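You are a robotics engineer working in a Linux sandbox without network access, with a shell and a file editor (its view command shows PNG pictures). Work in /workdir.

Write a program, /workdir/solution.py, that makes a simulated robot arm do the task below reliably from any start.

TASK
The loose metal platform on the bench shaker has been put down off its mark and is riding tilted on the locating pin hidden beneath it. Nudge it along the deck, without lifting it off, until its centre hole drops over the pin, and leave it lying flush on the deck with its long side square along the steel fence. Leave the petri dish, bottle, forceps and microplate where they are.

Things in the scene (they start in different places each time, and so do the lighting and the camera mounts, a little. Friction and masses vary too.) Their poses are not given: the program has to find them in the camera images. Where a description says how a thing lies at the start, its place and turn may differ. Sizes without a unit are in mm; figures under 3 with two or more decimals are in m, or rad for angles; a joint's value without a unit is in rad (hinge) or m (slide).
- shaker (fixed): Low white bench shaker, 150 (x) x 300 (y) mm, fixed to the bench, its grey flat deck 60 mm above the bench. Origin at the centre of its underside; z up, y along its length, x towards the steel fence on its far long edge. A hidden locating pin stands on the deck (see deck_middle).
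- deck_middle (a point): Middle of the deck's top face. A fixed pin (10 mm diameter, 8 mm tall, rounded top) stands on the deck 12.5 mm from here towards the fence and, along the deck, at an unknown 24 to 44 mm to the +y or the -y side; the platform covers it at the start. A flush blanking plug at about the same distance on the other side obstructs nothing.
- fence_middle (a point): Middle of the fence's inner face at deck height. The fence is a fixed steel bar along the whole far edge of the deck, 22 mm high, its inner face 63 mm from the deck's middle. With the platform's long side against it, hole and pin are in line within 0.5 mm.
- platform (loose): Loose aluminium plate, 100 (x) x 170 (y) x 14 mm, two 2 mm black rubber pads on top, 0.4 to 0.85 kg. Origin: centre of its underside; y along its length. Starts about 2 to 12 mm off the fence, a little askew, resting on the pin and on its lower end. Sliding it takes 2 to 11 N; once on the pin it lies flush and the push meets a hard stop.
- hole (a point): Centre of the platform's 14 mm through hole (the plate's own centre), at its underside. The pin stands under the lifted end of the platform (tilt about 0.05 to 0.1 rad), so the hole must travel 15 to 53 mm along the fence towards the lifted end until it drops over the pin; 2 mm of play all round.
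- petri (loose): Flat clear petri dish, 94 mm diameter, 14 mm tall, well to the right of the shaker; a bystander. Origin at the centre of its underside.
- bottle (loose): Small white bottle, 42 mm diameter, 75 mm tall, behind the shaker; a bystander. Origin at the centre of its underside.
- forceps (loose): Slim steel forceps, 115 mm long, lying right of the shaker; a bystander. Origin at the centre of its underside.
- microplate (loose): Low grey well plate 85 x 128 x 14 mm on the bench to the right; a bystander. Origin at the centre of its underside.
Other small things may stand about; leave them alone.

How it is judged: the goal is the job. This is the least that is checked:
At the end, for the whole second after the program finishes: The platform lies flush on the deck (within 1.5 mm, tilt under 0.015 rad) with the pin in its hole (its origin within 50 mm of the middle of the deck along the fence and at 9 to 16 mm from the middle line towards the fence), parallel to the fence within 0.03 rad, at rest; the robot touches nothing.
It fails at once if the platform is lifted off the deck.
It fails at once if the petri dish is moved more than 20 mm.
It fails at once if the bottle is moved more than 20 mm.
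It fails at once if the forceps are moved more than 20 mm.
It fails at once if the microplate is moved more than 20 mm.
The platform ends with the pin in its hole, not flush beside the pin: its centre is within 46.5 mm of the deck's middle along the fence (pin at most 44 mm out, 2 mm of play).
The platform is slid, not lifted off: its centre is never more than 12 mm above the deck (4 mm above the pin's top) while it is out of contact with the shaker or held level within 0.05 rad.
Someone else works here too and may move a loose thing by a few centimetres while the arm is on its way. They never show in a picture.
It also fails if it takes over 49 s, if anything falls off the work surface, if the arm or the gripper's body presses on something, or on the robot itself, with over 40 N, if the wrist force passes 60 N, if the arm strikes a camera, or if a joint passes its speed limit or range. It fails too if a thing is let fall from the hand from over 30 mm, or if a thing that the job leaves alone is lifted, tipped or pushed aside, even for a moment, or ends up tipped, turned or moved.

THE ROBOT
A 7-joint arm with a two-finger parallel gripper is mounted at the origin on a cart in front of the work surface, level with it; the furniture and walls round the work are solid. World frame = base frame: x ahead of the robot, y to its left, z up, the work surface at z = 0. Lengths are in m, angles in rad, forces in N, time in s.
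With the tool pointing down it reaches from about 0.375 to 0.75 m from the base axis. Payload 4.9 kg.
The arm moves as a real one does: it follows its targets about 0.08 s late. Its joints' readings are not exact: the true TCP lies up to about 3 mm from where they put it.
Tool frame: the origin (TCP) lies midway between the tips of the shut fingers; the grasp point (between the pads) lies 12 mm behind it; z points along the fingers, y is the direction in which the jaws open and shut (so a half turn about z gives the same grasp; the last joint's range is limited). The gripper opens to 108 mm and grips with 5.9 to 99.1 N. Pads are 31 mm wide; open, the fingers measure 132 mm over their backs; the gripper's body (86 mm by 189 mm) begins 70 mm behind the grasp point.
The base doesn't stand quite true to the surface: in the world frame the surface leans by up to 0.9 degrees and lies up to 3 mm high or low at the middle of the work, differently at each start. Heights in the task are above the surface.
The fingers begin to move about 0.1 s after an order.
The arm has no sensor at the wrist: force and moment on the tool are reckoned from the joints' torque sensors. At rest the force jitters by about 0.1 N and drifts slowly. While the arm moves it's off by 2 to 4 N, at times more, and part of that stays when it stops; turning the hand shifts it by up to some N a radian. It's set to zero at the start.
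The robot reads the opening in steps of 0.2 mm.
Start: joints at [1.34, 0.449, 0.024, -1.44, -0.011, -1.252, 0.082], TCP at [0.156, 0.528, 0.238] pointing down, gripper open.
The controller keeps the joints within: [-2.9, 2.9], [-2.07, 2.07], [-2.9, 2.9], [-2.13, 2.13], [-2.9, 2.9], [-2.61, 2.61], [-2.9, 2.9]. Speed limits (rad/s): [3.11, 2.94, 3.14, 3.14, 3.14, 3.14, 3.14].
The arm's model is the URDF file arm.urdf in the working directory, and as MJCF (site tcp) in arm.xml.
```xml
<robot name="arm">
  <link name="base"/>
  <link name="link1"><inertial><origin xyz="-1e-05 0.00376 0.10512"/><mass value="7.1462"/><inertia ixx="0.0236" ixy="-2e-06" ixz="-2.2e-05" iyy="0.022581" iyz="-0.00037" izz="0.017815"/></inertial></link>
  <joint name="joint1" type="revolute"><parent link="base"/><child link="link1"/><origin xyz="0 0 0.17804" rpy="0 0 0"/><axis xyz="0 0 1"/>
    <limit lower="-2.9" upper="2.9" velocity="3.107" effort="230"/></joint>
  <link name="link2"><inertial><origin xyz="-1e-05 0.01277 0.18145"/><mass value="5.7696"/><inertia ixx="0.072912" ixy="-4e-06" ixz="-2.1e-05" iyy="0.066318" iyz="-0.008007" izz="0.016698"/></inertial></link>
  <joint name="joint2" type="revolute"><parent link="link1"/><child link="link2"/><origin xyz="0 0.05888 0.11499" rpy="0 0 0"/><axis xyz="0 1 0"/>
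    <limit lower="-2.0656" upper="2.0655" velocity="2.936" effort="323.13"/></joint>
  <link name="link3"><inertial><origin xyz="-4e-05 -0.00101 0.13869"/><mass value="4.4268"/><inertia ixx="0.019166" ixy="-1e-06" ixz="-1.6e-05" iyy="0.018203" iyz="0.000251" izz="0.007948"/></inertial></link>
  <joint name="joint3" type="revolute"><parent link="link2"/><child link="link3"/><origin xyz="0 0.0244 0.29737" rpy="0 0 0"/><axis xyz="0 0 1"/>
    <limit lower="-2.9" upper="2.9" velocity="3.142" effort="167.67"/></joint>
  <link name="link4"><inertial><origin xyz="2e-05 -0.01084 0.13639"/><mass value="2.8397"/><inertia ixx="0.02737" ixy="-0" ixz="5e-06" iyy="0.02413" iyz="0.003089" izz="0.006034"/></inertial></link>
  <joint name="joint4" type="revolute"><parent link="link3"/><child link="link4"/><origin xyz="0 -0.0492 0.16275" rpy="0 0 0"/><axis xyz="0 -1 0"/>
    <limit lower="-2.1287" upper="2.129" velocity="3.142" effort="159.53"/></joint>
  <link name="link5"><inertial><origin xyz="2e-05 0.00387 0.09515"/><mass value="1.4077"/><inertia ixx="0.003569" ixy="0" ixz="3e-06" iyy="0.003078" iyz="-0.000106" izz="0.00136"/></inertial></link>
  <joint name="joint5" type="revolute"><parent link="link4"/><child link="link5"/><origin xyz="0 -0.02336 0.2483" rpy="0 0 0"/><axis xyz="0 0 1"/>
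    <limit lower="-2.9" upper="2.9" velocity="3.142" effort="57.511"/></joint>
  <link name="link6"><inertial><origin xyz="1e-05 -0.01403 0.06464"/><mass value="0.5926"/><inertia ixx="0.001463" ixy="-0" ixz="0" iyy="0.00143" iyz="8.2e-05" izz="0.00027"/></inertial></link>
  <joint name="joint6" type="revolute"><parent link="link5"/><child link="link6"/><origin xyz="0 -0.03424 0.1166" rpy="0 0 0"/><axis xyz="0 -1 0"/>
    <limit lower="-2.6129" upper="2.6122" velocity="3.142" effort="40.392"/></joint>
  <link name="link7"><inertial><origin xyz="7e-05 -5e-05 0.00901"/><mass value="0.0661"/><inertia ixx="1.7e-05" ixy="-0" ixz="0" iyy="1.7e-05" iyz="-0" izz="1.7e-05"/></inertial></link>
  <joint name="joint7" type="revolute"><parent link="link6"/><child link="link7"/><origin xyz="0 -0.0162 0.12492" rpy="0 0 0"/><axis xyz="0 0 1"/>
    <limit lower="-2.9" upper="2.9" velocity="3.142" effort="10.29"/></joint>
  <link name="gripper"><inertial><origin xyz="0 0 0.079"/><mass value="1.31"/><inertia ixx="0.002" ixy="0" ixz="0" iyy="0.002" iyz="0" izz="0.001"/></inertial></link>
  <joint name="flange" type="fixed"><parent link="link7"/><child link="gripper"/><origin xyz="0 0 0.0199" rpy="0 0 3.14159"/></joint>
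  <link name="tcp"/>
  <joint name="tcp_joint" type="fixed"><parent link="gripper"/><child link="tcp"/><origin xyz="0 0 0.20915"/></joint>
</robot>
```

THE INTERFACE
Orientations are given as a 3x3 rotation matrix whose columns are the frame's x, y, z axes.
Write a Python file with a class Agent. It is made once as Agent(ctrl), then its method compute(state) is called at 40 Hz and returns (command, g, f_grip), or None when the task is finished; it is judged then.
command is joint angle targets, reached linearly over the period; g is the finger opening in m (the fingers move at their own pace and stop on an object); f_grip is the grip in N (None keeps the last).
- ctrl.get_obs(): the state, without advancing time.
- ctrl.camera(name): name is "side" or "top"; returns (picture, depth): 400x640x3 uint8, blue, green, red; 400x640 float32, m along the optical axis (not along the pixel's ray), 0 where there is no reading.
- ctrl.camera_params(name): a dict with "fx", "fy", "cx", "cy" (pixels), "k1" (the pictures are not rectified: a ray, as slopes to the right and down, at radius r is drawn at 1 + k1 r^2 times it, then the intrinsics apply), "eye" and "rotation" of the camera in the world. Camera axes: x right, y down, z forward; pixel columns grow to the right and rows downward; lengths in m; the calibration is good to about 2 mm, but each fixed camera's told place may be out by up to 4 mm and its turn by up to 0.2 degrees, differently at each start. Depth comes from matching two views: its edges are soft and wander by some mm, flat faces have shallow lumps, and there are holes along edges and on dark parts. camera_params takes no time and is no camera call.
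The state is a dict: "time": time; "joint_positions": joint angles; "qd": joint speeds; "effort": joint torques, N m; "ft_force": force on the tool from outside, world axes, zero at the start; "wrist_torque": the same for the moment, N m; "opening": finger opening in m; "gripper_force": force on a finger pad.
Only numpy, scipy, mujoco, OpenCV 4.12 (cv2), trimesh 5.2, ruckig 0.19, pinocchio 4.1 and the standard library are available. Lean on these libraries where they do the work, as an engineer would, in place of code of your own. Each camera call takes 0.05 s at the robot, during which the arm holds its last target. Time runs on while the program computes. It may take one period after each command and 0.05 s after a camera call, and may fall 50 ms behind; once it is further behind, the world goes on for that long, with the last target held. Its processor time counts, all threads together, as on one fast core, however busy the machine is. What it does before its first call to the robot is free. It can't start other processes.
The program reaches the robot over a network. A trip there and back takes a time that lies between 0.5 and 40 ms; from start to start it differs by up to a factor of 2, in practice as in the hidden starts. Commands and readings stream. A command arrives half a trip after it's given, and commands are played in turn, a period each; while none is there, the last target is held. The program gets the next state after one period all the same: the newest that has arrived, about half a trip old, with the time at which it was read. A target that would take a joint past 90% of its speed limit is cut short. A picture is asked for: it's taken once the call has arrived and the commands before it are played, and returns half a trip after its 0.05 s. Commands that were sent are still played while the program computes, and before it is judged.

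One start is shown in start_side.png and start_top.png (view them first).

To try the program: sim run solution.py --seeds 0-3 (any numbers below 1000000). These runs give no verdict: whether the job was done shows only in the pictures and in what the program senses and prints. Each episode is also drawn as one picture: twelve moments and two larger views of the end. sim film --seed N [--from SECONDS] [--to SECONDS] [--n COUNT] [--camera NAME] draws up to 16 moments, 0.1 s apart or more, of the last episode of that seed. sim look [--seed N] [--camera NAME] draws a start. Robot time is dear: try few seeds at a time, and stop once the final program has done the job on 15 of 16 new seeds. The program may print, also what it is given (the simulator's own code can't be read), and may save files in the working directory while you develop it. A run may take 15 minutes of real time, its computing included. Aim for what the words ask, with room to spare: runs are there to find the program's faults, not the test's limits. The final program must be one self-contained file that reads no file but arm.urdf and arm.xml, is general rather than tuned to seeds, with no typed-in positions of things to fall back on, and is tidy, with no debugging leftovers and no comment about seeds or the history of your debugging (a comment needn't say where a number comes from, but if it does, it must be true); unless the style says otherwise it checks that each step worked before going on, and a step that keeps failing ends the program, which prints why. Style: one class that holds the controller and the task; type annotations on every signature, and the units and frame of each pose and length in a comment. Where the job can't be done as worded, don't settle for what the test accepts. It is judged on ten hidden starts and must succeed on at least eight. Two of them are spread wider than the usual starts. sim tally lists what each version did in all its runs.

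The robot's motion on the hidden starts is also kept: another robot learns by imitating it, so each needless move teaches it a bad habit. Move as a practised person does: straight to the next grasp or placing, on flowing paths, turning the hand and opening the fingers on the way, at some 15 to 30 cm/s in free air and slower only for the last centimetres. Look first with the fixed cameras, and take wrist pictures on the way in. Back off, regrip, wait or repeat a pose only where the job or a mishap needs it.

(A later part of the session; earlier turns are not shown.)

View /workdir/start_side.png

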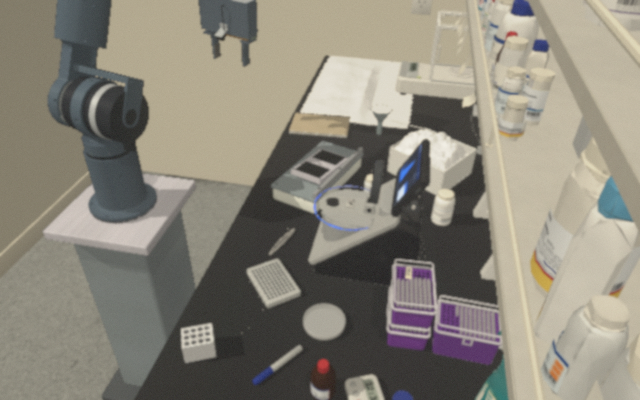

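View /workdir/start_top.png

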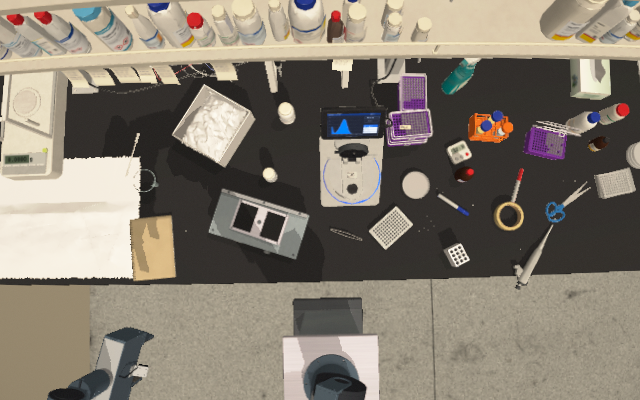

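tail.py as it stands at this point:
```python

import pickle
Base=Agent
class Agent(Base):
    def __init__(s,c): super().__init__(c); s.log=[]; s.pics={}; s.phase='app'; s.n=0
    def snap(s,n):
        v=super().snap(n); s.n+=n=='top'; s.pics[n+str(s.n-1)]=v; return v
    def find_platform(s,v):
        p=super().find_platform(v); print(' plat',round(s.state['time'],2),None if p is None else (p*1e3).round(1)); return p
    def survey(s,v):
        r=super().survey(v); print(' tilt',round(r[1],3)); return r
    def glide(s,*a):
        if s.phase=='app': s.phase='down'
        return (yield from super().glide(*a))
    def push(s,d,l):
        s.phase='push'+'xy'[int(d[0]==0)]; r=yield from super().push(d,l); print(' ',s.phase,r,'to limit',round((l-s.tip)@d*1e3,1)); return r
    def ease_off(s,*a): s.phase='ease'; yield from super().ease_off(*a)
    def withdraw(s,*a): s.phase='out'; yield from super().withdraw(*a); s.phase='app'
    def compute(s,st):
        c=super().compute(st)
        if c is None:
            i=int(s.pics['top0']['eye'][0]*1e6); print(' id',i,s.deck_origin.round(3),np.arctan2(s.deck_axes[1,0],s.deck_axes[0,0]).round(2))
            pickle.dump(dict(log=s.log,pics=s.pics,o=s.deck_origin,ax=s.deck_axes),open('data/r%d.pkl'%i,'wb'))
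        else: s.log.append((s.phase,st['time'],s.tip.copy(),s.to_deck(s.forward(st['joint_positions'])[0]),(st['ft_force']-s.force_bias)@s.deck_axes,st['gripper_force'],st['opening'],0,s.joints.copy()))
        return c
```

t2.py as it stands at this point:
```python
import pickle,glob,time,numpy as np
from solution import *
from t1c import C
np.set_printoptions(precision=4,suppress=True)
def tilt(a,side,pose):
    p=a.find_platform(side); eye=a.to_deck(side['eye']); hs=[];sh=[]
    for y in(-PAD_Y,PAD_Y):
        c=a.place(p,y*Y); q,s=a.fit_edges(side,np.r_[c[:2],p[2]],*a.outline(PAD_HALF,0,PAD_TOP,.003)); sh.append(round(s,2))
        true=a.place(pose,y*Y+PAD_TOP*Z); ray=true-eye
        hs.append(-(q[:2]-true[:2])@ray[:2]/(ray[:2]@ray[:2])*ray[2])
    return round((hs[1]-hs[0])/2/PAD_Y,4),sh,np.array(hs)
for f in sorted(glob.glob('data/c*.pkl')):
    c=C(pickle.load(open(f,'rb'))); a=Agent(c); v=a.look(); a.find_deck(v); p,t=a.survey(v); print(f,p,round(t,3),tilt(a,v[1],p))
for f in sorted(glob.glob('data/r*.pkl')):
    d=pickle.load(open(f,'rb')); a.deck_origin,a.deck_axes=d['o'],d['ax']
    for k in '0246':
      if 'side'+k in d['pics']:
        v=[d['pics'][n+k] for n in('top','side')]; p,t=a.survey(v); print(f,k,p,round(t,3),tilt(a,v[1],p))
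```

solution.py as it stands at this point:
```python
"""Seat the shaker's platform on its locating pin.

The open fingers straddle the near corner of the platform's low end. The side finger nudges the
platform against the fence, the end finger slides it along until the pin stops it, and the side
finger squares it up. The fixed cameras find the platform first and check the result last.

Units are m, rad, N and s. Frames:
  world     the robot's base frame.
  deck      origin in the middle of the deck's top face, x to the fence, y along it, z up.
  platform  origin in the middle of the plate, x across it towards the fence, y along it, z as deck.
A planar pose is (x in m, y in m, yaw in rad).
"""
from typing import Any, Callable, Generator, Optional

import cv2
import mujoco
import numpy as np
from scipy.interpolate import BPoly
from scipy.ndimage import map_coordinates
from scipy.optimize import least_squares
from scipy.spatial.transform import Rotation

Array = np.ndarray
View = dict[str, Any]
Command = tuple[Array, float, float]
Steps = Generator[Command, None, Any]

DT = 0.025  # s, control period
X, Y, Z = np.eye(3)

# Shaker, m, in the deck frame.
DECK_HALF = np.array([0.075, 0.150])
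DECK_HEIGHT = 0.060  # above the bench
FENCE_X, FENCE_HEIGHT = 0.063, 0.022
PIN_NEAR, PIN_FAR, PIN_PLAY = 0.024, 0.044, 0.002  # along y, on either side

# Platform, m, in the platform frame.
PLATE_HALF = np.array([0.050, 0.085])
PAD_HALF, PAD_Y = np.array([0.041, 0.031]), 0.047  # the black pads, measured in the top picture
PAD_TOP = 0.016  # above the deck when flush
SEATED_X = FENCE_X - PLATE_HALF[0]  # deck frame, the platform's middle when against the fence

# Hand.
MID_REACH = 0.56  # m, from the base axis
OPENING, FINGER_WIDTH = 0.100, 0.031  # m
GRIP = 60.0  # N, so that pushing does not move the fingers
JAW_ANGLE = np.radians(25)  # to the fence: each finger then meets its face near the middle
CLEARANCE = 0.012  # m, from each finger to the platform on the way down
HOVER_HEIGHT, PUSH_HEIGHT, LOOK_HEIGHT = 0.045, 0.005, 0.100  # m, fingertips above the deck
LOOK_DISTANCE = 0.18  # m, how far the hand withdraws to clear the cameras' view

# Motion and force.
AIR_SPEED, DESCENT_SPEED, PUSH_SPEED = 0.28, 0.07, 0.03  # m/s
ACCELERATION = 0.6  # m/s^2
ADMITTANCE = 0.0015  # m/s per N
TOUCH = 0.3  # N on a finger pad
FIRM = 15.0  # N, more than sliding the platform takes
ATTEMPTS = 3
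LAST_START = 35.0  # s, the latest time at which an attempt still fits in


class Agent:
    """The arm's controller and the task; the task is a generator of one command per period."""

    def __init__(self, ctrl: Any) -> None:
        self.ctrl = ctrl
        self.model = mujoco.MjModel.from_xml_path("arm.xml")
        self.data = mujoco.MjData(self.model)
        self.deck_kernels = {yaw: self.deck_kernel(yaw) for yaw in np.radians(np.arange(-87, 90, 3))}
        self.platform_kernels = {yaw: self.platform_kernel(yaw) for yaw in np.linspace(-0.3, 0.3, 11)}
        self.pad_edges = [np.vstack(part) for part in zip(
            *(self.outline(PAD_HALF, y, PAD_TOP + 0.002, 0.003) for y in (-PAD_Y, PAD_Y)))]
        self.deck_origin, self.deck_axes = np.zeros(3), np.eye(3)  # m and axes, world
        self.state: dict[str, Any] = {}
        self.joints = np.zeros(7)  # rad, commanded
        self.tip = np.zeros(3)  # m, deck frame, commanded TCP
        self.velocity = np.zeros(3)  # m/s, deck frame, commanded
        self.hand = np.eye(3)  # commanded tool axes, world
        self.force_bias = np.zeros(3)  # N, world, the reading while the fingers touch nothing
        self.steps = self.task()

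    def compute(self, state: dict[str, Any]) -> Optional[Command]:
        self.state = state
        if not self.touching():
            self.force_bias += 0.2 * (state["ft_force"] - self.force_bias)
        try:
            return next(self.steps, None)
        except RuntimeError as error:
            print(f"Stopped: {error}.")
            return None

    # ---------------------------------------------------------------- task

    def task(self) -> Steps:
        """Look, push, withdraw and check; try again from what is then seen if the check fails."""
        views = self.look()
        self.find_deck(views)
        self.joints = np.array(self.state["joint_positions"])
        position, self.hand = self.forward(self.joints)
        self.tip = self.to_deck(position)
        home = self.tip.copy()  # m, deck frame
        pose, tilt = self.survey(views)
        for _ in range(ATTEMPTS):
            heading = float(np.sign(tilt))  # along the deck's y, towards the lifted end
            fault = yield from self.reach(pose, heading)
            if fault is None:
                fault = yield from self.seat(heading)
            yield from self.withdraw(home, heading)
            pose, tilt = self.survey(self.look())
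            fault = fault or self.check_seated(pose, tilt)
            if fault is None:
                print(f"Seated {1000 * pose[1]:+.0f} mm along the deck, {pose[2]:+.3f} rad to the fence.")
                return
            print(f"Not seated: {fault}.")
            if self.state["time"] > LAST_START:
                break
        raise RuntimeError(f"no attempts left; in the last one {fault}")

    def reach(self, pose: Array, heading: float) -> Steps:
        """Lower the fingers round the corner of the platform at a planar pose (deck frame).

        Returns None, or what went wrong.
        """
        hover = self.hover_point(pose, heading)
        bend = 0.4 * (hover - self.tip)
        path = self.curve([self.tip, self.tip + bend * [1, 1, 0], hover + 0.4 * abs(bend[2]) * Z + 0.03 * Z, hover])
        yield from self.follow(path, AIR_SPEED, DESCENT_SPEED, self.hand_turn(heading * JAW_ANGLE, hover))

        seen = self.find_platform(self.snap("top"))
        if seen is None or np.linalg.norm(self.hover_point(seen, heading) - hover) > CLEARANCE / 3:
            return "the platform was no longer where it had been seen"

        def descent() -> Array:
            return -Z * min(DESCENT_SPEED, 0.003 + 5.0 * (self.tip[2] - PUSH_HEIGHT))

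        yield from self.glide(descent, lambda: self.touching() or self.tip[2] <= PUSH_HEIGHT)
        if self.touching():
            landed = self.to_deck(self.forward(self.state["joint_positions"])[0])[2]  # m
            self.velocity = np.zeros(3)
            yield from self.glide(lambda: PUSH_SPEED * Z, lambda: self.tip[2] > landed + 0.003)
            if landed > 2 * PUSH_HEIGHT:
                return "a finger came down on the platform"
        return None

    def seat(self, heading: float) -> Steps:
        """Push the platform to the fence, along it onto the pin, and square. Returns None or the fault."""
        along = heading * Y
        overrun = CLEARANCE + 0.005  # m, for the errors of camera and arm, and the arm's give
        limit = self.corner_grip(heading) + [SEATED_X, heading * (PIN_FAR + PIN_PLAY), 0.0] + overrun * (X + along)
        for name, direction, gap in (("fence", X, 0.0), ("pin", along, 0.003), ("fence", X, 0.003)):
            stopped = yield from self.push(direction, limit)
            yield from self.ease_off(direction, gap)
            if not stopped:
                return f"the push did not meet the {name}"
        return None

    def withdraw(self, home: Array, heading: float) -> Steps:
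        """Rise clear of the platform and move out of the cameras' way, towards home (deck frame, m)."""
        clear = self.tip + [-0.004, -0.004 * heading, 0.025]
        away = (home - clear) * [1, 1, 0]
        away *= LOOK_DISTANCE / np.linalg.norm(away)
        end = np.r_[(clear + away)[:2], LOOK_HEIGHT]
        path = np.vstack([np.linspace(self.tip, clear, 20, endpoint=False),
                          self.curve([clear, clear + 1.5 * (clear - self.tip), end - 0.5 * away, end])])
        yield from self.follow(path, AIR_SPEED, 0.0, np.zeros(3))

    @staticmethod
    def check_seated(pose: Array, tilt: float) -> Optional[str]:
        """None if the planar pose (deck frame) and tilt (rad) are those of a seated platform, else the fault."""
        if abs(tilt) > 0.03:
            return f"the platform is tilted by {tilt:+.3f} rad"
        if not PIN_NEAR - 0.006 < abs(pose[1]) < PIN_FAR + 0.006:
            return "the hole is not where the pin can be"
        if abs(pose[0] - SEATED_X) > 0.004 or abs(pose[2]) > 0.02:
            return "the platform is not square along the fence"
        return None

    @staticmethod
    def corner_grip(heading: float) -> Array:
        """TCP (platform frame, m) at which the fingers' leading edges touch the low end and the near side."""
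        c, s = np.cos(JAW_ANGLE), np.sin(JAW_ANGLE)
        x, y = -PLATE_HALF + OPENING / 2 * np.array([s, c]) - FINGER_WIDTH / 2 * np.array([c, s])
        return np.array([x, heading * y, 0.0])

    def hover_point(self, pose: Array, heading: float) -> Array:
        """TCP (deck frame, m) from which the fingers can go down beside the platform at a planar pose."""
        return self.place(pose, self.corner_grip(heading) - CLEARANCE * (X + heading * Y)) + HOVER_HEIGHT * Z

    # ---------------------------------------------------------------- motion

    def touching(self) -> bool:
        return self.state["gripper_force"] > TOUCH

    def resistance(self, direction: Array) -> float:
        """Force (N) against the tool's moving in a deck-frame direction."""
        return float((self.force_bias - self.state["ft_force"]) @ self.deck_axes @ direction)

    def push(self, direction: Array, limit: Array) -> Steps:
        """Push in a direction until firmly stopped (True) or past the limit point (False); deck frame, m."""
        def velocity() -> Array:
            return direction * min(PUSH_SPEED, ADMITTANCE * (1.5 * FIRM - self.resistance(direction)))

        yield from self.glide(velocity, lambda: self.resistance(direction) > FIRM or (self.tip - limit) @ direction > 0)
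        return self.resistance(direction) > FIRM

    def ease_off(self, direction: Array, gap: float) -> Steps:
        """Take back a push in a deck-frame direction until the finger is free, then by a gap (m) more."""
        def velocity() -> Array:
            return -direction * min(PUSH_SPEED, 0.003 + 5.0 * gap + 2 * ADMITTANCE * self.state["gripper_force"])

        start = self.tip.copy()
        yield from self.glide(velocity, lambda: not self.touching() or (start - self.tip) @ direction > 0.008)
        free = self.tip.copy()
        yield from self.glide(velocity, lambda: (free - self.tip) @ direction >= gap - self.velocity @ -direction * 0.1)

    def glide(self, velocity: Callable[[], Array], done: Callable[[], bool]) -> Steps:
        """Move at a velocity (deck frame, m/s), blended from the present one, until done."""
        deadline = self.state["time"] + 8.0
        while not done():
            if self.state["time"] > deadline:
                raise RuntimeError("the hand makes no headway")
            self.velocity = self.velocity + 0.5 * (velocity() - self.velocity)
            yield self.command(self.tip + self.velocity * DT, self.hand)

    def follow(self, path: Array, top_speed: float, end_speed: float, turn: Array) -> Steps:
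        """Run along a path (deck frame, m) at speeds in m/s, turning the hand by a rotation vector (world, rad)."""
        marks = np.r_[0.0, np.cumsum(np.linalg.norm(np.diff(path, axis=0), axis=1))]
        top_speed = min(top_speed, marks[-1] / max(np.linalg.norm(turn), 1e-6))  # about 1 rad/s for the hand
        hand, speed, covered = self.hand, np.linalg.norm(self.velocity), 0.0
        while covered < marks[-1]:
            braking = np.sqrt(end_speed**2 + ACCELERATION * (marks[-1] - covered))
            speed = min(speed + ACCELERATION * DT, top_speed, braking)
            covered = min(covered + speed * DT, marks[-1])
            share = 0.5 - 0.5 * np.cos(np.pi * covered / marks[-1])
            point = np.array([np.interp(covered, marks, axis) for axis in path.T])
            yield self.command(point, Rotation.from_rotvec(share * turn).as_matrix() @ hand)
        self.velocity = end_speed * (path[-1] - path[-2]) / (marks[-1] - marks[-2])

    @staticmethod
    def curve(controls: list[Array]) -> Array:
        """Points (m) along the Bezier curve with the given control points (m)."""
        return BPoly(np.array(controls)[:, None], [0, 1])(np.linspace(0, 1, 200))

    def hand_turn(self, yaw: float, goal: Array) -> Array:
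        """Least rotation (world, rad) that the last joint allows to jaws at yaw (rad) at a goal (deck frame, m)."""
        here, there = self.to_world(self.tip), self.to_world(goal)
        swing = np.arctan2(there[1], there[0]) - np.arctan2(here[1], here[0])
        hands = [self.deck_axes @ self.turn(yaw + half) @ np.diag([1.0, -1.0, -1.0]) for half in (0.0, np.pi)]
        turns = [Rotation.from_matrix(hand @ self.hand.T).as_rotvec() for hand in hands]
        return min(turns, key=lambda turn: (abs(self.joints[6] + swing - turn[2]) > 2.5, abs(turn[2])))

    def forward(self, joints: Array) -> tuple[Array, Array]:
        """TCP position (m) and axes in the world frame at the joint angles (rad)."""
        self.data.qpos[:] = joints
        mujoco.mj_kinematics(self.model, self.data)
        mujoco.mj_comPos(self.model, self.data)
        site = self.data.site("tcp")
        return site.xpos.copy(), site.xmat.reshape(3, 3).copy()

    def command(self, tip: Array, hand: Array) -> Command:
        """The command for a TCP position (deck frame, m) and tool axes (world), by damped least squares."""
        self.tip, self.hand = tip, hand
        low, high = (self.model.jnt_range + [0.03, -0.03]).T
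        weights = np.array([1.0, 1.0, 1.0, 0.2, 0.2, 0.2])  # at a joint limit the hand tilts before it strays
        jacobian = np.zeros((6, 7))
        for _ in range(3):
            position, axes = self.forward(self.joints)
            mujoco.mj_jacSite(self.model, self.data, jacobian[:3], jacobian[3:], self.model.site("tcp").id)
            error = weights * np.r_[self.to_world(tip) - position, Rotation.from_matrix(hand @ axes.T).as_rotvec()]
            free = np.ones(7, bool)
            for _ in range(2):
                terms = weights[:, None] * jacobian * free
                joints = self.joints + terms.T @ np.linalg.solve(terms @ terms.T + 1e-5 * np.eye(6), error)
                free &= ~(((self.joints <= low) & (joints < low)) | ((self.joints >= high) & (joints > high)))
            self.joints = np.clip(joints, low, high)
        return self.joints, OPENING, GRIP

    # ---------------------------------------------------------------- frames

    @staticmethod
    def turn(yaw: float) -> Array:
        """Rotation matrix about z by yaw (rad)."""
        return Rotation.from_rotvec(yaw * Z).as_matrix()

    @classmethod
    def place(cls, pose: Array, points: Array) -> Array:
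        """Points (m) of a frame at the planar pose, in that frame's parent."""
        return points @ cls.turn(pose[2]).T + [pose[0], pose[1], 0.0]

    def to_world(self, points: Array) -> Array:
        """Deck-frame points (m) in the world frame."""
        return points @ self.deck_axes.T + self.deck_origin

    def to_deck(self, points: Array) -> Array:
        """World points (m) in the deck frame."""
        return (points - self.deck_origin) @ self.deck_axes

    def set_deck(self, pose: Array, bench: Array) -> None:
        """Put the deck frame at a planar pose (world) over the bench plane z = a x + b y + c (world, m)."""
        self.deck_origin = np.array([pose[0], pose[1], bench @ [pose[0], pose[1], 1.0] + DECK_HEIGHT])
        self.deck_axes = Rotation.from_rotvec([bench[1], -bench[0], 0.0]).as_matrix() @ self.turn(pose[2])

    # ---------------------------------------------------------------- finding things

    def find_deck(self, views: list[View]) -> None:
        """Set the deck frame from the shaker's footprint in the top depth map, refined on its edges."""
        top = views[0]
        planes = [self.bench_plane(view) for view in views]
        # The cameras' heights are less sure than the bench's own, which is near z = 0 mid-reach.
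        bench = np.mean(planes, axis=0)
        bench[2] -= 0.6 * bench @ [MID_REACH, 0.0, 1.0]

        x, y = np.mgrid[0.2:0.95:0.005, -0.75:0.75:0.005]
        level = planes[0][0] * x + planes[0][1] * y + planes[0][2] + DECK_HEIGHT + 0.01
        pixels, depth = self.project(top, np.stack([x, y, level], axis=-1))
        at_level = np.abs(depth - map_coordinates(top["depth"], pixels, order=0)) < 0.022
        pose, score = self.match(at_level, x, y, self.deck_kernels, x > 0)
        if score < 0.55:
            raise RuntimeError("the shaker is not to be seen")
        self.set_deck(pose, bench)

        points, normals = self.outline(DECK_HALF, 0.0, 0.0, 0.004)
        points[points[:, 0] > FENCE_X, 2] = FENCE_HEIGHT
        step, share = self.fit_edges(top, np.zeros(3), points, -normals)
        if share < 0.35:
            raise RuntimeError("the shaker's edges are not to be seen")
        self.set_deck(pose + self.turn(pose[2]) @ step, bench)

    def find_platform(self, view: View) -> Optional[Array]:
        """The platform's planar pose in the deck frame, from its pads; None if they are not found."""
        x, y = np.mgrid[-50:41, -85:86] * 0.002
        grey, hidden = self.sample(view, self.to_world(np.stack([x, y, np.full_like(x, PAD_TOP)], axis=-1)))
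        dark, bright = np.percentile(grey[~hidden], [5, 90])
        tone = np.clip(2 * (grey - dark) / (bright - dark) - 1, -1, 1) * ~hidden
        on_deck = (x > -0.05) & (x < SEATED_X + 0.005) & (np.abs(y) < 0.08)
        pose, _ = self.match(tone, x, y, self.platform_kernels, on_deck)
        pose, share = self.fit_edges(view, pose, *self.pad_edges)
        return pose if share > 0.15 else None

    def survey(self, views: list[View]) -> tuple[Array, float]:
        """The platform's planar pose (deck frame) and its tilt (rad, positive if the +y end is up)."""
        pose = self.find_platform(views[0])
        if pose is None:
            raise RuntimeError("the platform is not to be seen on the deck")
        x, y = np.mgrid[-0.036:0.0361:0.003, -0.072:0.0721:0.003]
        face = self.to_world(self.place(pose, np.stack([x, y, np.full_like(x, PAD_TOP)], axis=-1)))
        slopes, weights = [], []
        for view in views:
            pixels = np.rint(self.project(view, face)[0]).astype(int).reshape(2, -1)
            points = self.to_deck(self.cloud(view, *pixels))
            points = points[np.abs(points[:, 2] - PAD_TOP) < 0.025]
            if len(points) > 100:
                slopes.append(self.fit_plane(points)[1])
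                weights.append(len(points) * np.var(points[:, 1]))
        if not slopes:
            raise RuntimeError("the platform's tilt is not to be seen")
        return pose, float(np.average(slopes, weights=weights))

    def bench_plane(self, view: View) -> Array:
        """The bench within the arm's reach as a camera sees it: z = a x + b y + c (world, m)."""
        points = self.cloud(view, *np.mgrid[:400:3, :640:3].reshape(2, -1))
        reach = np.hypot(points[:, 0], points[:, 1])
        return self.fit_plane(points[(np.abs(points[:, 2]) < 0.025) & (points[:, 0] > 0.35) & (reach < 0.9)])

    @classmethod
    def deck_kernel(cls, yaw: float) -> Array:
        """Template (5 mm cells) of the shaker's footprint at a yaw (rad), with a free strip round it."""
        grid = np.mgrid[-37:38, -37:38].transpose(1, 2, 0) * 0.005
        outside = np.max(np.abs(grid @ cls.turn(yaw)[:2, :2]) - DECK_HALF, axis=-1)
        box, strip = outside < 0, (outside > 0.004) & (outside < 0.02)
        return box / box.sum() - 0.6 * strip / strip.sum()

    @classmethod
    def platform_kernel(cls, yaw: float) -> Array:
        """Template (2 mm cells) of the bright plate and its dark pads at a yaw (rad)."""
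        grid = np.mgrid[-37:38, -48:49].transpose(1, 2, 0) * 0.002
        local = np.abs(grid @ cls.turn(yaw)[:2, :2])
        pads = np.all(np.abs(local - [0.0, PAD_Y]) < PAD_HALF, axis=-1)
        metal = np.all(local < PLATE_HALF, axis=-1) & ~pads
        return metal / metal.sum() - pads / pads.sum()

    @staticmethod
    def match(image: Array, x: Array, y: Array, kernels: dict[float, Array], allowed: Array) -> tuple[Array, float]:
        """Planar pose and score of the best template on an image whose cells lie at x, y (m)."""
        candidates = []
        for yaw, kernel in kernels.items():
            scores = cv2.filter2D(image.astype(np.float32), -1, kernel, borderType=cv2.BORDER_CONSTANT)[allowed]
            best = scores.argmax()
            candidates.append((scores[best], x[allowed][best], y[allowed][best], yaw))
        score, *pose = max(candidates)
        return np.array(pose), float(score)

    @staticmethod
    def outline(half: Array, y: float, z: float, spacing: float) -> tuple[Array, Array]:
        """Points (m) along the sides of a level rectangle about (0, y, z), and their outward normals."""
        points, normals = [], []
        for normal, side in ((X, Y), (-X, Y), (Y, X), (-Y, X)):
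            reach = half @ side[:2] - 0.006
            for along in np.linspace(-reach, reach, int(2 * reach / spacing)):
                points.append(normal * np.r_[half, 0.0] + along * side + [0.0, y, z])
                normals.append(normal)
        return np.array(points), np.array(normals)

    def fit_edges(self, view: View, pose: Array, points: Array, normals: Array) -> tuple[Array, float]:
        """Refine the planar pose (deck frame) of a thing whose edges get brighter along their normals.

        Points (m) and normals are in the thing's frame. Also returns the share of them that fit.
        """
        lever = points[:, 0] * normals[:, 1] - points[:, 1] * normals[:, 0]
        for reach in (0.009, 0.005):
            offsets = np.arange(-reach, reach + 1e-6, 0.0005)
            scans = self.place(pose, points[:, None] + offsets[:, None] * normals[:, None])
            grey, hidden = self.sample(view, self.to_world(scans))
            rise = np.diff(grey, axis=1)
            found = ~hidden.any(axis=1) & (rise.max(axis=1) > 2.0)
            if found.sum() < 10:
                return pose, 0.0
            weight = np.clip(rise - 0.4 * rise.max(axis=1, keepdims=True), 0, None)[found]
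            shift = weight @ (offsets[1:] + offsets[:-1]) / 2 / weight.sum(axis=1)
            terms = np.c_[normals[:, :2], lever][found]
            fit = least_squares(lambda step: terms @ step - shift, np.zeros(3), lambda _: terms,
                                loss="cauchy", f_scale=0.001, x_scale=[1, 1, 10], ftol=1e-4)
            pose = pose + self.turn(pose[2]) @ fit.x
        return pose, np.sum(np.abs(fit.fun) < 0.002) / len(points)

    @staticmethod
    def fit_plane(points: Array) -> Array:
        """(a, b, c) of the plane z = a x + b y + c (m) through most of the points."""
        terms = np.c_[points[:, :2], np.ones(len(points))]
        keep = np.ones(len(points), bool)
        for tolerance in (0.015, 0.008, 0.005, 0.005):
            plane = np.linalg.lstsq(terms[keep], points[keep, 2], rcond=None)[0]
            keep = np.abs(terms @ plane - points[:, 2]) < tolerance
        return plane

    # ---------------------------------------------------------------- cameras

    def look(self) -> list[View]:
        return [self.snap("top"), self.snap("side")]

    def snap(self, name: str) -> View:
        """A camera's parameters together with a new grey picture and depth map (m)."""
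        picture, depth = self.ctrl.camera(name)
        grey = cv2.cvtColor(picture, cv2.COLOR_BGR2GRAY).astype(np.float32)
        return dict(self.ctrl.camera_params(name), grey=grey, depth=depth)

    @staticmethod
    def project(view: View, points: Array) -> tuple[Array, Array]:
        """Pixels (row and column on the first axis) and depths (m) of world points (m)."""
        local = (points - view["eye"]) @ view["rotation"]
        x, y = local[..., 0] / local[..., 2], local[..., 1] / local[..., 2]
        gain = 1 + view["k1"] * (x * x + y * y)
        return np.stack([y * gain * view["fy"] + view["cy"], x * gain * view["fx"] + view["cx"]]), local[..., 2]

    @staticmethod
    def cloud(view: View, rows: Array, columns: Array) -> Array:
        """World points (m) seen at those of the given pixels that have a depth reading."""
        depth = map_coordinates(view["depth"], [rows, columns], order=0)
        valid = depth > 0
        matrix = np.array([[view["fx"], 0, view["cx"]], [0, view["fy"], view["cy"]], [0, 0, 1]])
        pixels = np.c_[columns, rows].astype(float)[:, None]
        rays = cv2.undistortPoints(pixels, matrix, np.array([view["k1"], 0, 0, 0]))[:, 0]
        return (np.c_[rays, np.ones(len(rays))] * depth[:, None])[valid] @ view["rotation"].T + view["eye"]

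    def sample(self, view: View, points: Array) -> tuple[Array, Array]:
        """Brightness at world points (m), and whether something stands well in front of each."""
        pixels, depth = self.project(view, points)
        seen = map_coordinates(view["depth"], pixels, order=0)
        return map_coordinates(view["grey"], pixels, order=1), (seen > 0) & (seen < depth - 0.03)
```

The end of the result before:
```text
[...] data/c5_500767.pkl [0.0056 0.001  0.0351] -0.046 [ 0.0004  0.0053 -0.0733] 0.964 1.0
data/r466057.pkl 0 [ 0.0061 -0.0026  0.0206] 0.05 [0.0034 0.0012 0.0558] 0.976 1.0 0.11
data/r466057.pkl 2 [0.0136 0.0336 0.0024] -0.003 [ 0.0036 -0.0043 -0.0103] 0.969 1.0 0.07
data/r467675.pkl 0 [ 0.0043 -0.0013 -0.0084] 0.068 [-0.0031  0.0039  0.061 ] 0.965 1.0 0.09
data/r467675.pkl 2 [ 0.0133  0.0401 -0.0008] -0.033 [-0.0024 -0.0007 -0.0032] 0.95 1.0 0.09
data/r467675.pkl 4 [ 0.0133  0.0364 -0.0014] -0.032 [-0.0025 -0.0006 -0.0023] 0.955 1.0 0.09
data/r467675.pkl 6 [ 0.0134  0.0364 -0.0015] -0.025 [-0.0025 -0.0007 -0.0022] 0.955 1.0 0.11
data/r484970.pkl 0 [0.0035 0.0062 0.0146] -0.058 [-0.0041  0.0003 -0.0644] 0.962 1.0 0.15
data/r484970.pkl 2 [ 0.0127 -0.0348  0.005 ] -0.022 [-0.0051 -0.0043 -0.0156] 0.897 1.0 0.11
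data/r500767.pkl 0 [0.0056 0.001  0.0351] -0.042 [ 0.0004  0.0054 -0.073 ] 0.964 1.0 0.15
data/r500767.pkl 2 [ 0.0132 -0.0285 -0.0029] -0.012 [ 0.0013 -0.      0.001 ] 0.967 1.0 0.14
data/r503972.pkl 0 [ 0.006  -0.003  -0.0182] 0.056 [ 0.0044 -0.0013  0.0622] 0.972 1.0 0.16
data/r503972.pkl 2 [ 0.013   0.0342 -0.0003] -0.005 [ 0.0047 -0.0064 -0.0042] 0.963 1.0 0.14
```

```bash
cd /workdir; python - <<'E'
s=open('solution.py').read()
def rep(a,b):
    global s
    assert s.count(a)==1,a
    s=s.replace(a,b)
def between(a,b,new):
    global s
    i=s.index(a); j=s.index(b,i); s=s[:i]+new+s[j:]
between('    def survey(','    def bench_plane','''    def survey(self, views: list[View]) -> tuple[Array, float]:
        """The platform's planar pose (deck frame) and its tilt (rad, positive if the +y end is up)."""
        top, side = views
        pose = self.find_platform(top)
        if pose is None:
            raise RuntimeError("the platform is not to be seen on the deck")
        tilt = self.tilt_from_parallax(side, pose)
        return pose, self.tilt_from_depth(top, pose) if tilt is None else tilt

    def tilt_from_parallax(self, view: View, pose: Array) -> Optional[float]:
        """Tilt (rad) at which the pads of the platform at a planar pose (deck frame) fit a slanting view.

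        None if too much of the platform is hidden or the fit is poor.
        """
        x, y = np.mgrid[-0.046:0.0461:0.002, -0.082:0.0821:0.002]
        pattern = -expit((PAD_HALF[0] - np.abs(x)) / 0.001) * expit((PAD_HALF[1] - np.abs(np.abs(y) - PAD_Y)) / 0.002)

        def face(shift: float, rise: float, tilt: float) -> Array:
            return self.to_world(self.place(pose, np.stack([x + shift, y, PAD_TOP + rise + tilt * y], axis=-1)))

        visible = ~self.sample(view, face(0.0, 0.0, 0.0))[1]
        if visible.mean() < 0.7:
            return None

        def mismatch(values: Array) -> Array:
            return zscore(self.sample(view, face(*values))[0][visible]) - zscore(pattern[visible])

        fits = [least_squares(mismatch, [0.0, rise, 0.0], x_scale=[1, 1, 15], ftol=1e-4) for rise in (-0.004, 0.008)]
        best = min(fits, key=lambda fit: fit.cost)
        correlation = 1 - best.cost / visible.sum()
        return float(best.x[2]) if correlation > 0.85 else None

    def tilt_from_depth(self, view: View, pose: Array) -> float:
        """Tilt (rad) of the platform at a planar pose (deck frame) in a depth map; coarser than by parallax."""
        x, y = np.mgrid[-0.042:0.0421:0.003, -0.075:0.0751:0.003]
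        face = self.to_world(self.place(pose, np.stack([x, y, np.full_like(x, PAD_TOP)], axis=-1)))
        points = self.to_deck(self.cloud(view, *np.rint(self.project(view, face)[0]).reshape(2, -1)))
        points = points[np.abs(points[:, 2] - PAD_TOP) < 0.025]
        if len(points) < 0.3 * x.size:
            raise RuntimeError("the platform's tilt is not to be seen")
        return float(self.fit_plane(points)[1])

''')
rep('import Rotation\n','import Rotation\nfrom scipy.special import expit\nfrom scipy.stats import zscore\n')
between('    def seat(','    def withdraw','''    def seat(self, heading: float, force: float) -> Steps:
        """Push the platform to the fence, along it onto the pin, and square, each time up to a force (N).

        Returns None, or what went wrong.
        """
        along = heading * Y
        farthest = np.array([SEATED_X, heading * (PIN_FAR + PIN_PLAY), 0.0])  # m, deck frame, platform's middle
        limit = farthest + self.corner_grip(heading) + OVERRUN * (X + along)
        # After the first push the side finger only just lets go: it stays as a guide, but a
        # platform squeezed against the fence could be held up and pass over the pin.
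        for stop, direction, parting in (("fence", X, 0.003), ("pin", along, 0.02), ("fence", X, 0.02)):
            stopped = yield from self.push(direction, force, limit)
            yield from self.ease_off(direction, parting)
            if not stopped:
                return f"the push did not meet the {stop}"
        return None

''')
between('    def touching(','    def glide','''    def touching(self) -> bool:
        """Whether a finger pad, or any other part of the hand, presses on something."""
        return self.state["gripper_force"] > TOUCH or np.linalg.norm(self.state["ft_force"] - self.force_bias) > KNOCK

    def resistance(self, direction: Array) -> float:
        """Force (N) against the tool's moving in a deck-frame direction."""
        return float((self.force_bias - self.state["ft_force"]) @ self.deck_axes @ direction)

    def push(self, direction: Array, force: float, limit: Array) -> Steps:
        """Push in a direction until met by a force in N (True) or past a limit point (False); deck frame, m."""
        def velocity() -> Array:
            return direction * min(PUSH_SPEED, 0.01 + ADMITTANCE * (force - self.resistance(direction)))

        def stopped() -> bool:
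            return self.resistance(direction) > force

        yield from self.glide(velocity, lambda: stopped() or (self.tip - limit) @ direction > 0)
        return stopped()

    def ease_off(self, direction: Array, parting: float) -> Steps:
        """Take back a push in a deck-frame direction until the finger lets go, at the parting speed (m/s)."""
        def velocity() -> Array:
            return -direction * min(PUSH_SPEED, parting + 2 * ADMITTANCE * self.state["gripper_force"])

        start = self.tip.copy()
        yield from self.glide(velocity, lambda: not self.touching() or (start - self.tip) @ direction > 0.012)

''')
rep('for _ in range(ATTEMPTS):','for force in STOP_FORCES:')
rep('self.seat(heading)','self.seat(heading, force)')
rep('''FIRM = 15.0  # N, more than sliding the platform takes
ATTEMPTS = 3
''','''KNOCK = 8.0  # N on the tool, more than the force reading strays
STOP_FORCES = (15.0, 19.0, 23.0)  # N, one for each attempt; more than sliding the platform takes
''')
rep('LOOK_DISTANCE = 0.18','OVERRUN = 0.022  # m, past where a stop is expected: errors of camera and arm, and the arm\'s give\nLOOK_DISTANCE = 0.18')
rep('0.003 + 5.0 * (self.tip[2] - PUSH_HEIGHT)','0.006 + 5.0 * (self.tip[2] - PUSH_HEIGHT)')
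rep('if abs(tilt) > 0.03:','if abs(tilt) > 0.035:  # on top of the pin it is 0.05 rad or more')
open('solution.py','w').write(s)
E
sed -i 's/def push(s,d,l)/def push(s,d,f,l)/; s/super().push(d,l)/super().push(d,f,l)/' tail.py
python - <<'E'
t=open('/workdir/tail.py').read()
t=t.replace("print(' tilt',round(r[1],3))","print(' tilt',round(r[1],3),'depth',round(s.tilt_from_depth(v[0],r[0]),3))")
open('/workdir/tail.py','w').write(t)
E
cat > k.py <<'E'
import numpy as np, itertools
from solution import *
q0=np.array([1.34,.449,.024,-1.44,-.011,-1.252,.082])
a=Agent(None); a.state=dict(time=0,gripper_force=0,ft_force=np.zeros(3))
for x,y,yaw,h in itertools.product((.42,.55,.68),(0.02,.2,.38),(-.6,0,.6),(1,-1)):
    a.set_deck(np.array([x,y,yaw]),np.zeros(3)); a.joints=q0.copy(); p,a.hand=a.forward(q0); a.tip=a.to_deck(p); home=a.tip.copy(); a.velocity=np.zeros(3)
    pose=np.array([.005,0,0]); a.snap=lambda n:None; a.find_platform=lambda v:pose
    def g():
        yield from a.reach(pose,h); yield from a.push(X,15,a.tip+.02*X); yield from a.push(h*Y,15,a.tip+.05*h*Y); yield from a.withdraw(home,h)
    Q=[];E=[];A=[]
    for c in g():
        Q.append(c[0]); p,R=a.forward(c[0]); E.append(np.linalg.norm(a.to_deck(p)-a.tip)); A.append(Rotation.from_matrix(R@a.hand.T).magnitude())
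    Q=np.array(Q); v=abs(np.diff(Q,axis=0)).max()/DT
    if max(E)>5e-4 or max(A)>.005 or v>1.7 or abs(Q[:,6]).max()>2.6: print(x,y,yaw,h,'err',round(max(E)*1e3,1),round(max(A),3),'v',round(v,2),abs(Q).max(0).round(2))
E
python k.py; python - <<'E'
import pickle,glob
from solution import *
a=Agent(None)
for f in sorted(glob.glob('data/r*.pkl')):
    d=pickle.load(open(f,'rb')); a.deck_origin,a.deck_axes=d['o'],d['ax']
    for k in '02':
        v=[d['pics'][n+k] for n in('top','side')]
        try: p,t=a.survey(v); print(f,k,round(t,3),round(a.tilt_from_depth(v[0],p),3))
        except RuntimeError as e: print(e)
E
```

```text
0.42 0.02 0 -1 err 0.0 0.0 v 1.84 [1.34 0.47 0.26 2.1  0.17 1.25 2.7 ]
0.42 0.2 0 -1 err 0.0 0.0 v 2.05 [1.34 0.5  0.16 2.   0.06 1.25 2.08]
0.42 0.38 0 -1 err 0.0 0.0 v 1.76 [1.34 0.66 0.28 1.72 0.19 1.25 1.71]
0.55 0.2 0 -1 err 0.0 0.0 v 1.79 [1.34 0.66 0.18 1.74 0.13 1.25 2.16]
0.55 0.38 0 -1 err 0.0 0.0 v 1.85 [1.34 0.83 0.31 1.55 0.25 1.25 1.84]
0.68 0.38 -0.6 -1 err 0.0 0.0 v 2.26 [1.34 1.32 0.55 1.44 0.53 1.75 1.46]
data/r466057.pkl 0 0.056 0.048
data/r466057.pkl 2 -0.01 -0.006
data/r467675.pkl 0 0.061 0.069
data/r467675.pkl 2 -0.003 -0.008
data/r484970.pkl 0 -0.064 -0.052
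data/r484970.pkl 2 -0.016 -0.015
data/r500767.pkl 0 -0.073 -0.049
data/r500767.pkl 2 0.002 0.007
data/r503972.pkl 0 0.063 0.06
data/r503972.pkl 2 -0.004 0.001
```

```bash
cd /workdir; cat solution.py tail.py > dev.py; sim run dev.py --seeds 10-17 | grep -v drawn
```

```text
seed 10: ran (10.39 s, 0.26 s of it while the program computed)
  peaks (forces smoothed over 0.04 s; joint_speed as a share of its limit): {'wrist_N': 24.55, 'joint_speed': 0.55}
  printed:
     plat 0.0 [ 5.1  2.2 24. ]
     tilt -0.069 depth -0.087
     plat 2.38 [ 5.2  2.4 20.9]
      pushx True to limit 14.3
      pushy True to limit 22.2
      pushx True to limit 13.7
     plat 8.91 [ 13.5 -38.    1. ]
     tilt -0.002 depth -0.011
    Seated -38 mm along the deck, +0.001 rad to the fence.
     id 489255 [0.474 0.165 0.065] -0.23
seed 11: ran (10.04 s, 0.23 s of it while the program computed)
  peaks (forces smoothed over 0.04 s; joint_speed as a share of its limit): {'wrist_N': 22.63, 'joint_speed': 0.52}
  printed:
     plat 0.0 [  5.6   3.9 -32.6]
     tilt -0.068 depth -0.081
     plat 2.28 [  5.6   3.9 -34.4]
      pushx True to limit 9.7
      pushy True to limit 37.4
      pushx True to limit 9.1
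     plat 8.55 [ 12.9 -27.6   1.7]
     tilt 0.001 depth -0.014
    Seated -28 mm along the deck, +0.002 rad to the fence.
     id 456429 [0.476 0.2   0.058] -0.3
seed 12: ran (10.02 s, 0.25 s of it while the program computed)
  peaks (forces smoothed over 0.04 s; joint_speed as a share of its limit): {'wrist_N': 23.19, 'joint_speed': 0.49}
  printed:
     plat 0.0 [  6.2  -3.9 -11.4]
     tilt -0.078 depth -0.106
     plat 2.33 [  6.3  -3.7 -14.6]
      pushx True to limit 14.3
      pushy True to limit 30.4
      pushx True to limit 13.3
     plat 8.54 [ 13.2 -27.8  -0.6]
     tilt -0.004 depth -0.02
    Seated -28 mm along the deck, -0.001 rad to the fence.
     id 454215 [0.57  0.345 0.061] -0.21
seed 13: ran (10.85 s, 0.22 s of it while the program computed)
  peaks (forces smoothed over 0.04 s; joint_speed as a share of its limit): {'wrist_N': 21.3, 'joint_speed': 0.16}
  printed:
     plat 0.0 [ 7.6 -5.9 23.8]
     tilt 0.057 depth 0.077
     plat 2.41 [ 8.2 -5.7 17. ]
      pushx True to limit 15.6
      pushy True to limit 15.5
      pushx True to limit 14.4
     plat 9.38 [13.5 43.8 -0.8]
     tilt -0.001 depth -0.034
    Seated +44 mm along the deck, -0.001 rad to the fence.
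     id 498266 [0.563 0.347 0.065] -0.15
seed 14: ran (10.25 s, 0.22 s of it while the program computed)
  peaks (forces smoothed over 0.04 s; joint_speed as a share of its limit): {'wrist_N': 20.49, 'joint_speed': 0.18}
  printed:
     plat 0.0 [ 3.6  2.6 -4.3]
     tilt 0.064 depth 0.067
     plat 2.22 [ 3.8  2.8 -5.9]
      pushx True to limit 12.0
      pushy True to limit 29.0
      pushx True to limit 11.9
     plat 8.72 [12.9 36.1  4.9]
     tilt -0.004 depth 0.002
    Seated +36 mm along the deck, +0.005 rad to the fence.
     id 452954 [0.464 0.32  0.06 ] 0.23
seed 15: ran (10.23 s, 0.21 s of it while the program computed)
  peaks (forces smoothed over 0.04 s; joint_speed as a share of its limit): {'wrist_N': 22.33, 'joint_speed': 0.56}
  printed:
     plat 0.0 [  6.9   2.7 -43.4]
     tilt -0.069 depth -0.057
     plat 2.01 [  6.9   2.8 -44. ]
      pushx True to limit 13.1
      pushy True to limit 23.0
      pushx True to limit 11.9
     plat 8.72 [ 13.1 -36.7   0.5]
     tilt -0.003 depth 0.007
    Seated -37 mm along the deck, +0.001 rad to the fence.
     id 461152 [0.476 0.332 0.064] -0.29
seed 16: ran (10.51 s, 0.34 s of it while the program computed)
  peaks (forces smoothed over 0.04 s; joint_speed as a share of its limit): {'wrist_N': 24.56, 'joint_speed': 0.52}
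  printed:
     plat 0.0 [ 7.  -3.7 40.4]
     tilt -0.069 depth -0.1
     plat 2.48 [ 7.3 -3.5 35.6]
      pushx True to limit 12.5
      pushy True to limit 19.4
      pushx True to limit 11.9
     plat 9.02 [ 13.1 -45.3  -1.5]
     tilt -0.004 depth -0.017
    Seated -45 mm along the deck, -0.002 rad to the fence.
     id 464581 [0.578 0.286 0.06 ] -0.1
seed 17: ran (9.92 s, 0.3 s of it while the program computed)
  peaks (forces smoothed over 0.04 s; joint_speed as a share of its limit): {'wrist_N': 23.94, 'joint_speed': 0.61}
  printed:
     plat 0.0 [ 6.3 -4.7 22.3]
     tilt -0.076 depth -0.053
     plat 2.17 [ 6.3 -4.5 19.5]
      pushx True to limit 10.3
      pushy True to limit 29.1
      pushx True to limit 10.3
     plat 8.43 [ 13.3 -31.4  -0.5]
     tilt -0.003 depth 0.007
    Seated -31 mm along the deck, -0.001 rad to the fence.
     id 479685 [0.508 0.336 0.064] -0.08
8 run
```

```bash
cd /workdir; python - <<'E'
s=open('solution.py').read()
def rep(a,b):
    global s
    assert s.count(a)==1,a
    s=s.replace(a,b)
rep('''        seen = self.find_platform(self.snap("top"))
        if seen is None or np.linalg.norm(self.hover_point(seen, heading) - hover) > CLEARANCE / 3:
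            return "the platform was no longer where it had been seen"
''','''        # Someone may have moved the platform meanwhile. The hand now hides part of it.
        seen, share = self.find_platform(self.snap("top"))
        if share < 0.15:
            return "the platform was lost from view"
        aim = self.hover_point(seen, heading)
        if np.linalg.norm(aim - hover) > CLEARANCE / 3:
            same_end_up = max(abs(pose[1]), heading * seen[1]) < PIN_NEAR - 0.008
            if share < 0.4 or not same_end_up:
                return "the platform was moved and needs a clear look"
            path = self.curve([hover, aim, aim - 0.008 * Z])
            yield from self.follow(path, AIR_SPEED, DESCENT_SPEED, np.zeros(3))
''')
rep('''-> Optional[Array]:
        """The platform's planar pose in the deck frame, from its pads; None if they are not found."""''','''-> tuple[Array, float]:
        """The platform's planar pose in the deck frame, from its pads, and the share of their edges found."""''')
rep('''        pose, share = self.fit_edges(view, pose, *self.pad_edges)
        return pose if share > 0.15 else None
''','''        return self.fit_edges(view, pose, *self.pad_edges)
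''')
rep('''        pose = self.find_platform(top)
        if pose is None:''','''        pose, share = self.find_platform(top)
        if share < 0.3:''')
open('solution.py','w').write(s)
t=open('tail.py').read()
t=t.replace("None if p is None else (p*1e3).round(1)","(p[0]*1e3).round(1),round(p[1],2)")
open('tail.py','w').write(t)
E
mk(){ cat solution.py tail.py > $1; cat >> $1; }
mk m1.py <<'E'
D=Agent
class Agent(D):
    def survey(s,v):
        p,t=super().survey(v)
        if s.n==1: p=np.array([p[0]-.012,-np.sign(t)*.015,p[2]])
        return p,t
E
mk m2.py <<'E'
D=Agent
class Agent(D):
    def survey(s,v):
        p,t=super().survey(v)
        if s.n==1: p=p+[0,.035,0]
        return p,t
E
mk m3.py <<'E'
D=Agent
class Agent(D):
    def find_deck(s,v):
        super().find_deck(v); s.deck_origin[2]-=.008
E
for a in "m1.py --seeds 20" "m2.py --seeds 21" "m3.py --seeds 22"; do sim run $a; done | tee o.txt; python - <<'E'
import re,pl,pickle,numpy as np
ids=re.findall(r'id (\d+)',open('o.txt').read()); pl.plot(['data/r%s.pkl'%i for i in ids],'a.png')
L=pickle.load(open('data/r479685.pkl','rb'))['log']; t=np.array([l[1] for l in L]); P=np.array([l[3] for l in L])
v=np.linalg.norm(np.diff(P,axis=0),axis=1)/np.maximum(np.diff(t),1e-3); print([(round(a,2),int(b*1e3)) for a,b in zip(t[:130:3].tolist(),v[:130:3])])
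E
```

View /workdir/a.png

```text
seed 20: ran (10.6 s, 0.2 s of it while the program computed)
  peaks (forces smoothed over 0.04 s; joint_speed as a share of its limit): {'wrist_N': 23.23, 'joint_speed': 0.22}
  printed:
     plat 0.0 [  4.   -3.  -22.2] 1.0
     tilt 0.062 depth 0.073
     plat 2.38 [  4.   -3.1 -22.5] 1.0
      pushx True to limit 11.8
      pushy True to limit 30.2
      pushx True to limit 11.5
     plat 9.09 [13.  27.6  5.6] 1.0
     tilt -0.005 depth -0.009
    Seated +28 mm along the deck, +0.006 rad to the fence.
     id 479937 [0.415 0.217 0.058] 0.01
seed 20 drawn, picture: /workdir/pics/film_23_20.png
1 run
seed 21: ran (13.54 s, 0.23 s of it while the program computed)
  peaks (forces smoothed over 0.04 s; joint_speed as a share of its limit): {'wrist_N': 25.48, 'joint_speed': 0.18}
  printed:
     plat 0.0 [ 6.6  8.1 27.9] 0.98
     tilt 0.056 depth 0.059
     plat 2.51 [ 7.6  8.6 23.1] 0.46
     plat 3.9 [ 6.6  8.1 27.8] 0.98
     tilt 0.059 depth 0.063
    Not seated: the platform was moved and needs a clear look.
     plat 5.33 [ 7.6  8.6 22.2] 0.59
      pushx True to limit 13.8
      pushy True to limit 18.3
      pushx True to limit 13.4
     plat 12.04 [13.1 45.4 -2.1] 0.99
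     tilt -0.003 depth 0.0
    Seated +45 mm along the deck, -0.002 rad to the fence.
     id 503918 [0.6   0.271 0.06 ] -0.26
seed 21 drawn, picture: /workdir/pics/film_24_21.png
1 run
seed 22: ran (11.5 s, 0.33 s of it while the program computed)
  peaks (forces smoothed over 0.04 s; joint_speed as a share of its limit): {'wrist_N': 22.79, 'joint_speed': 0.19}
  printed:
     plat 0.0 [  4.    0.  -23.8] 1.0
     tilt 0.064 depth 0.073
     plat 2.74 [  4.7   0.2 -26.9] 0.6
      pushx True to limit 13.2
      pushy True to limit 15.3
      pushx True to limit 12.5
     plat 9.96 [13.6 46.1  0.5] 1.0
     tilt -0.001 depth -0.0
    Seated +46 mm along the deck, +0.001 rad to the fence.
     id 498321 [0.531 0.2   0.054] 0.1
seed 22 drawn, picture: /workdir/pics/film_25_22.png
1 run
[(0.0, 0), (0.42, 6), (0.5, 44), (0.57, 102), (0.65, 153), (0.72, 193), (0.8, 238), (0.88, 276), (0.95, 284), (1.02, 281), (1.1, 280), (1.18, 279), (1.25, 279), (1.32, 279), (1.4, 279), (1.48, 279), (1.55, 277), (1.62, 261), (1.7, 238), (1.77, 213), (1.85, 189), (1.93, 165), (2.0, 142), (2.08, 117), (2.15, 97), (2.28, 17), (2.36, 48), (2.43, 75), (2.51, 80), (2.58, 75), (2.66, 71), (2.73, 64), (2.81, 47), (2.88, 27), (2.96, 14), (3.03, 7), (3.11, 7), (3.18, 28), (3.26, 35), (3.33, 31), (3.41, 29), (3.48, 30), (3.56, 29), (3.63, 29)]
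```

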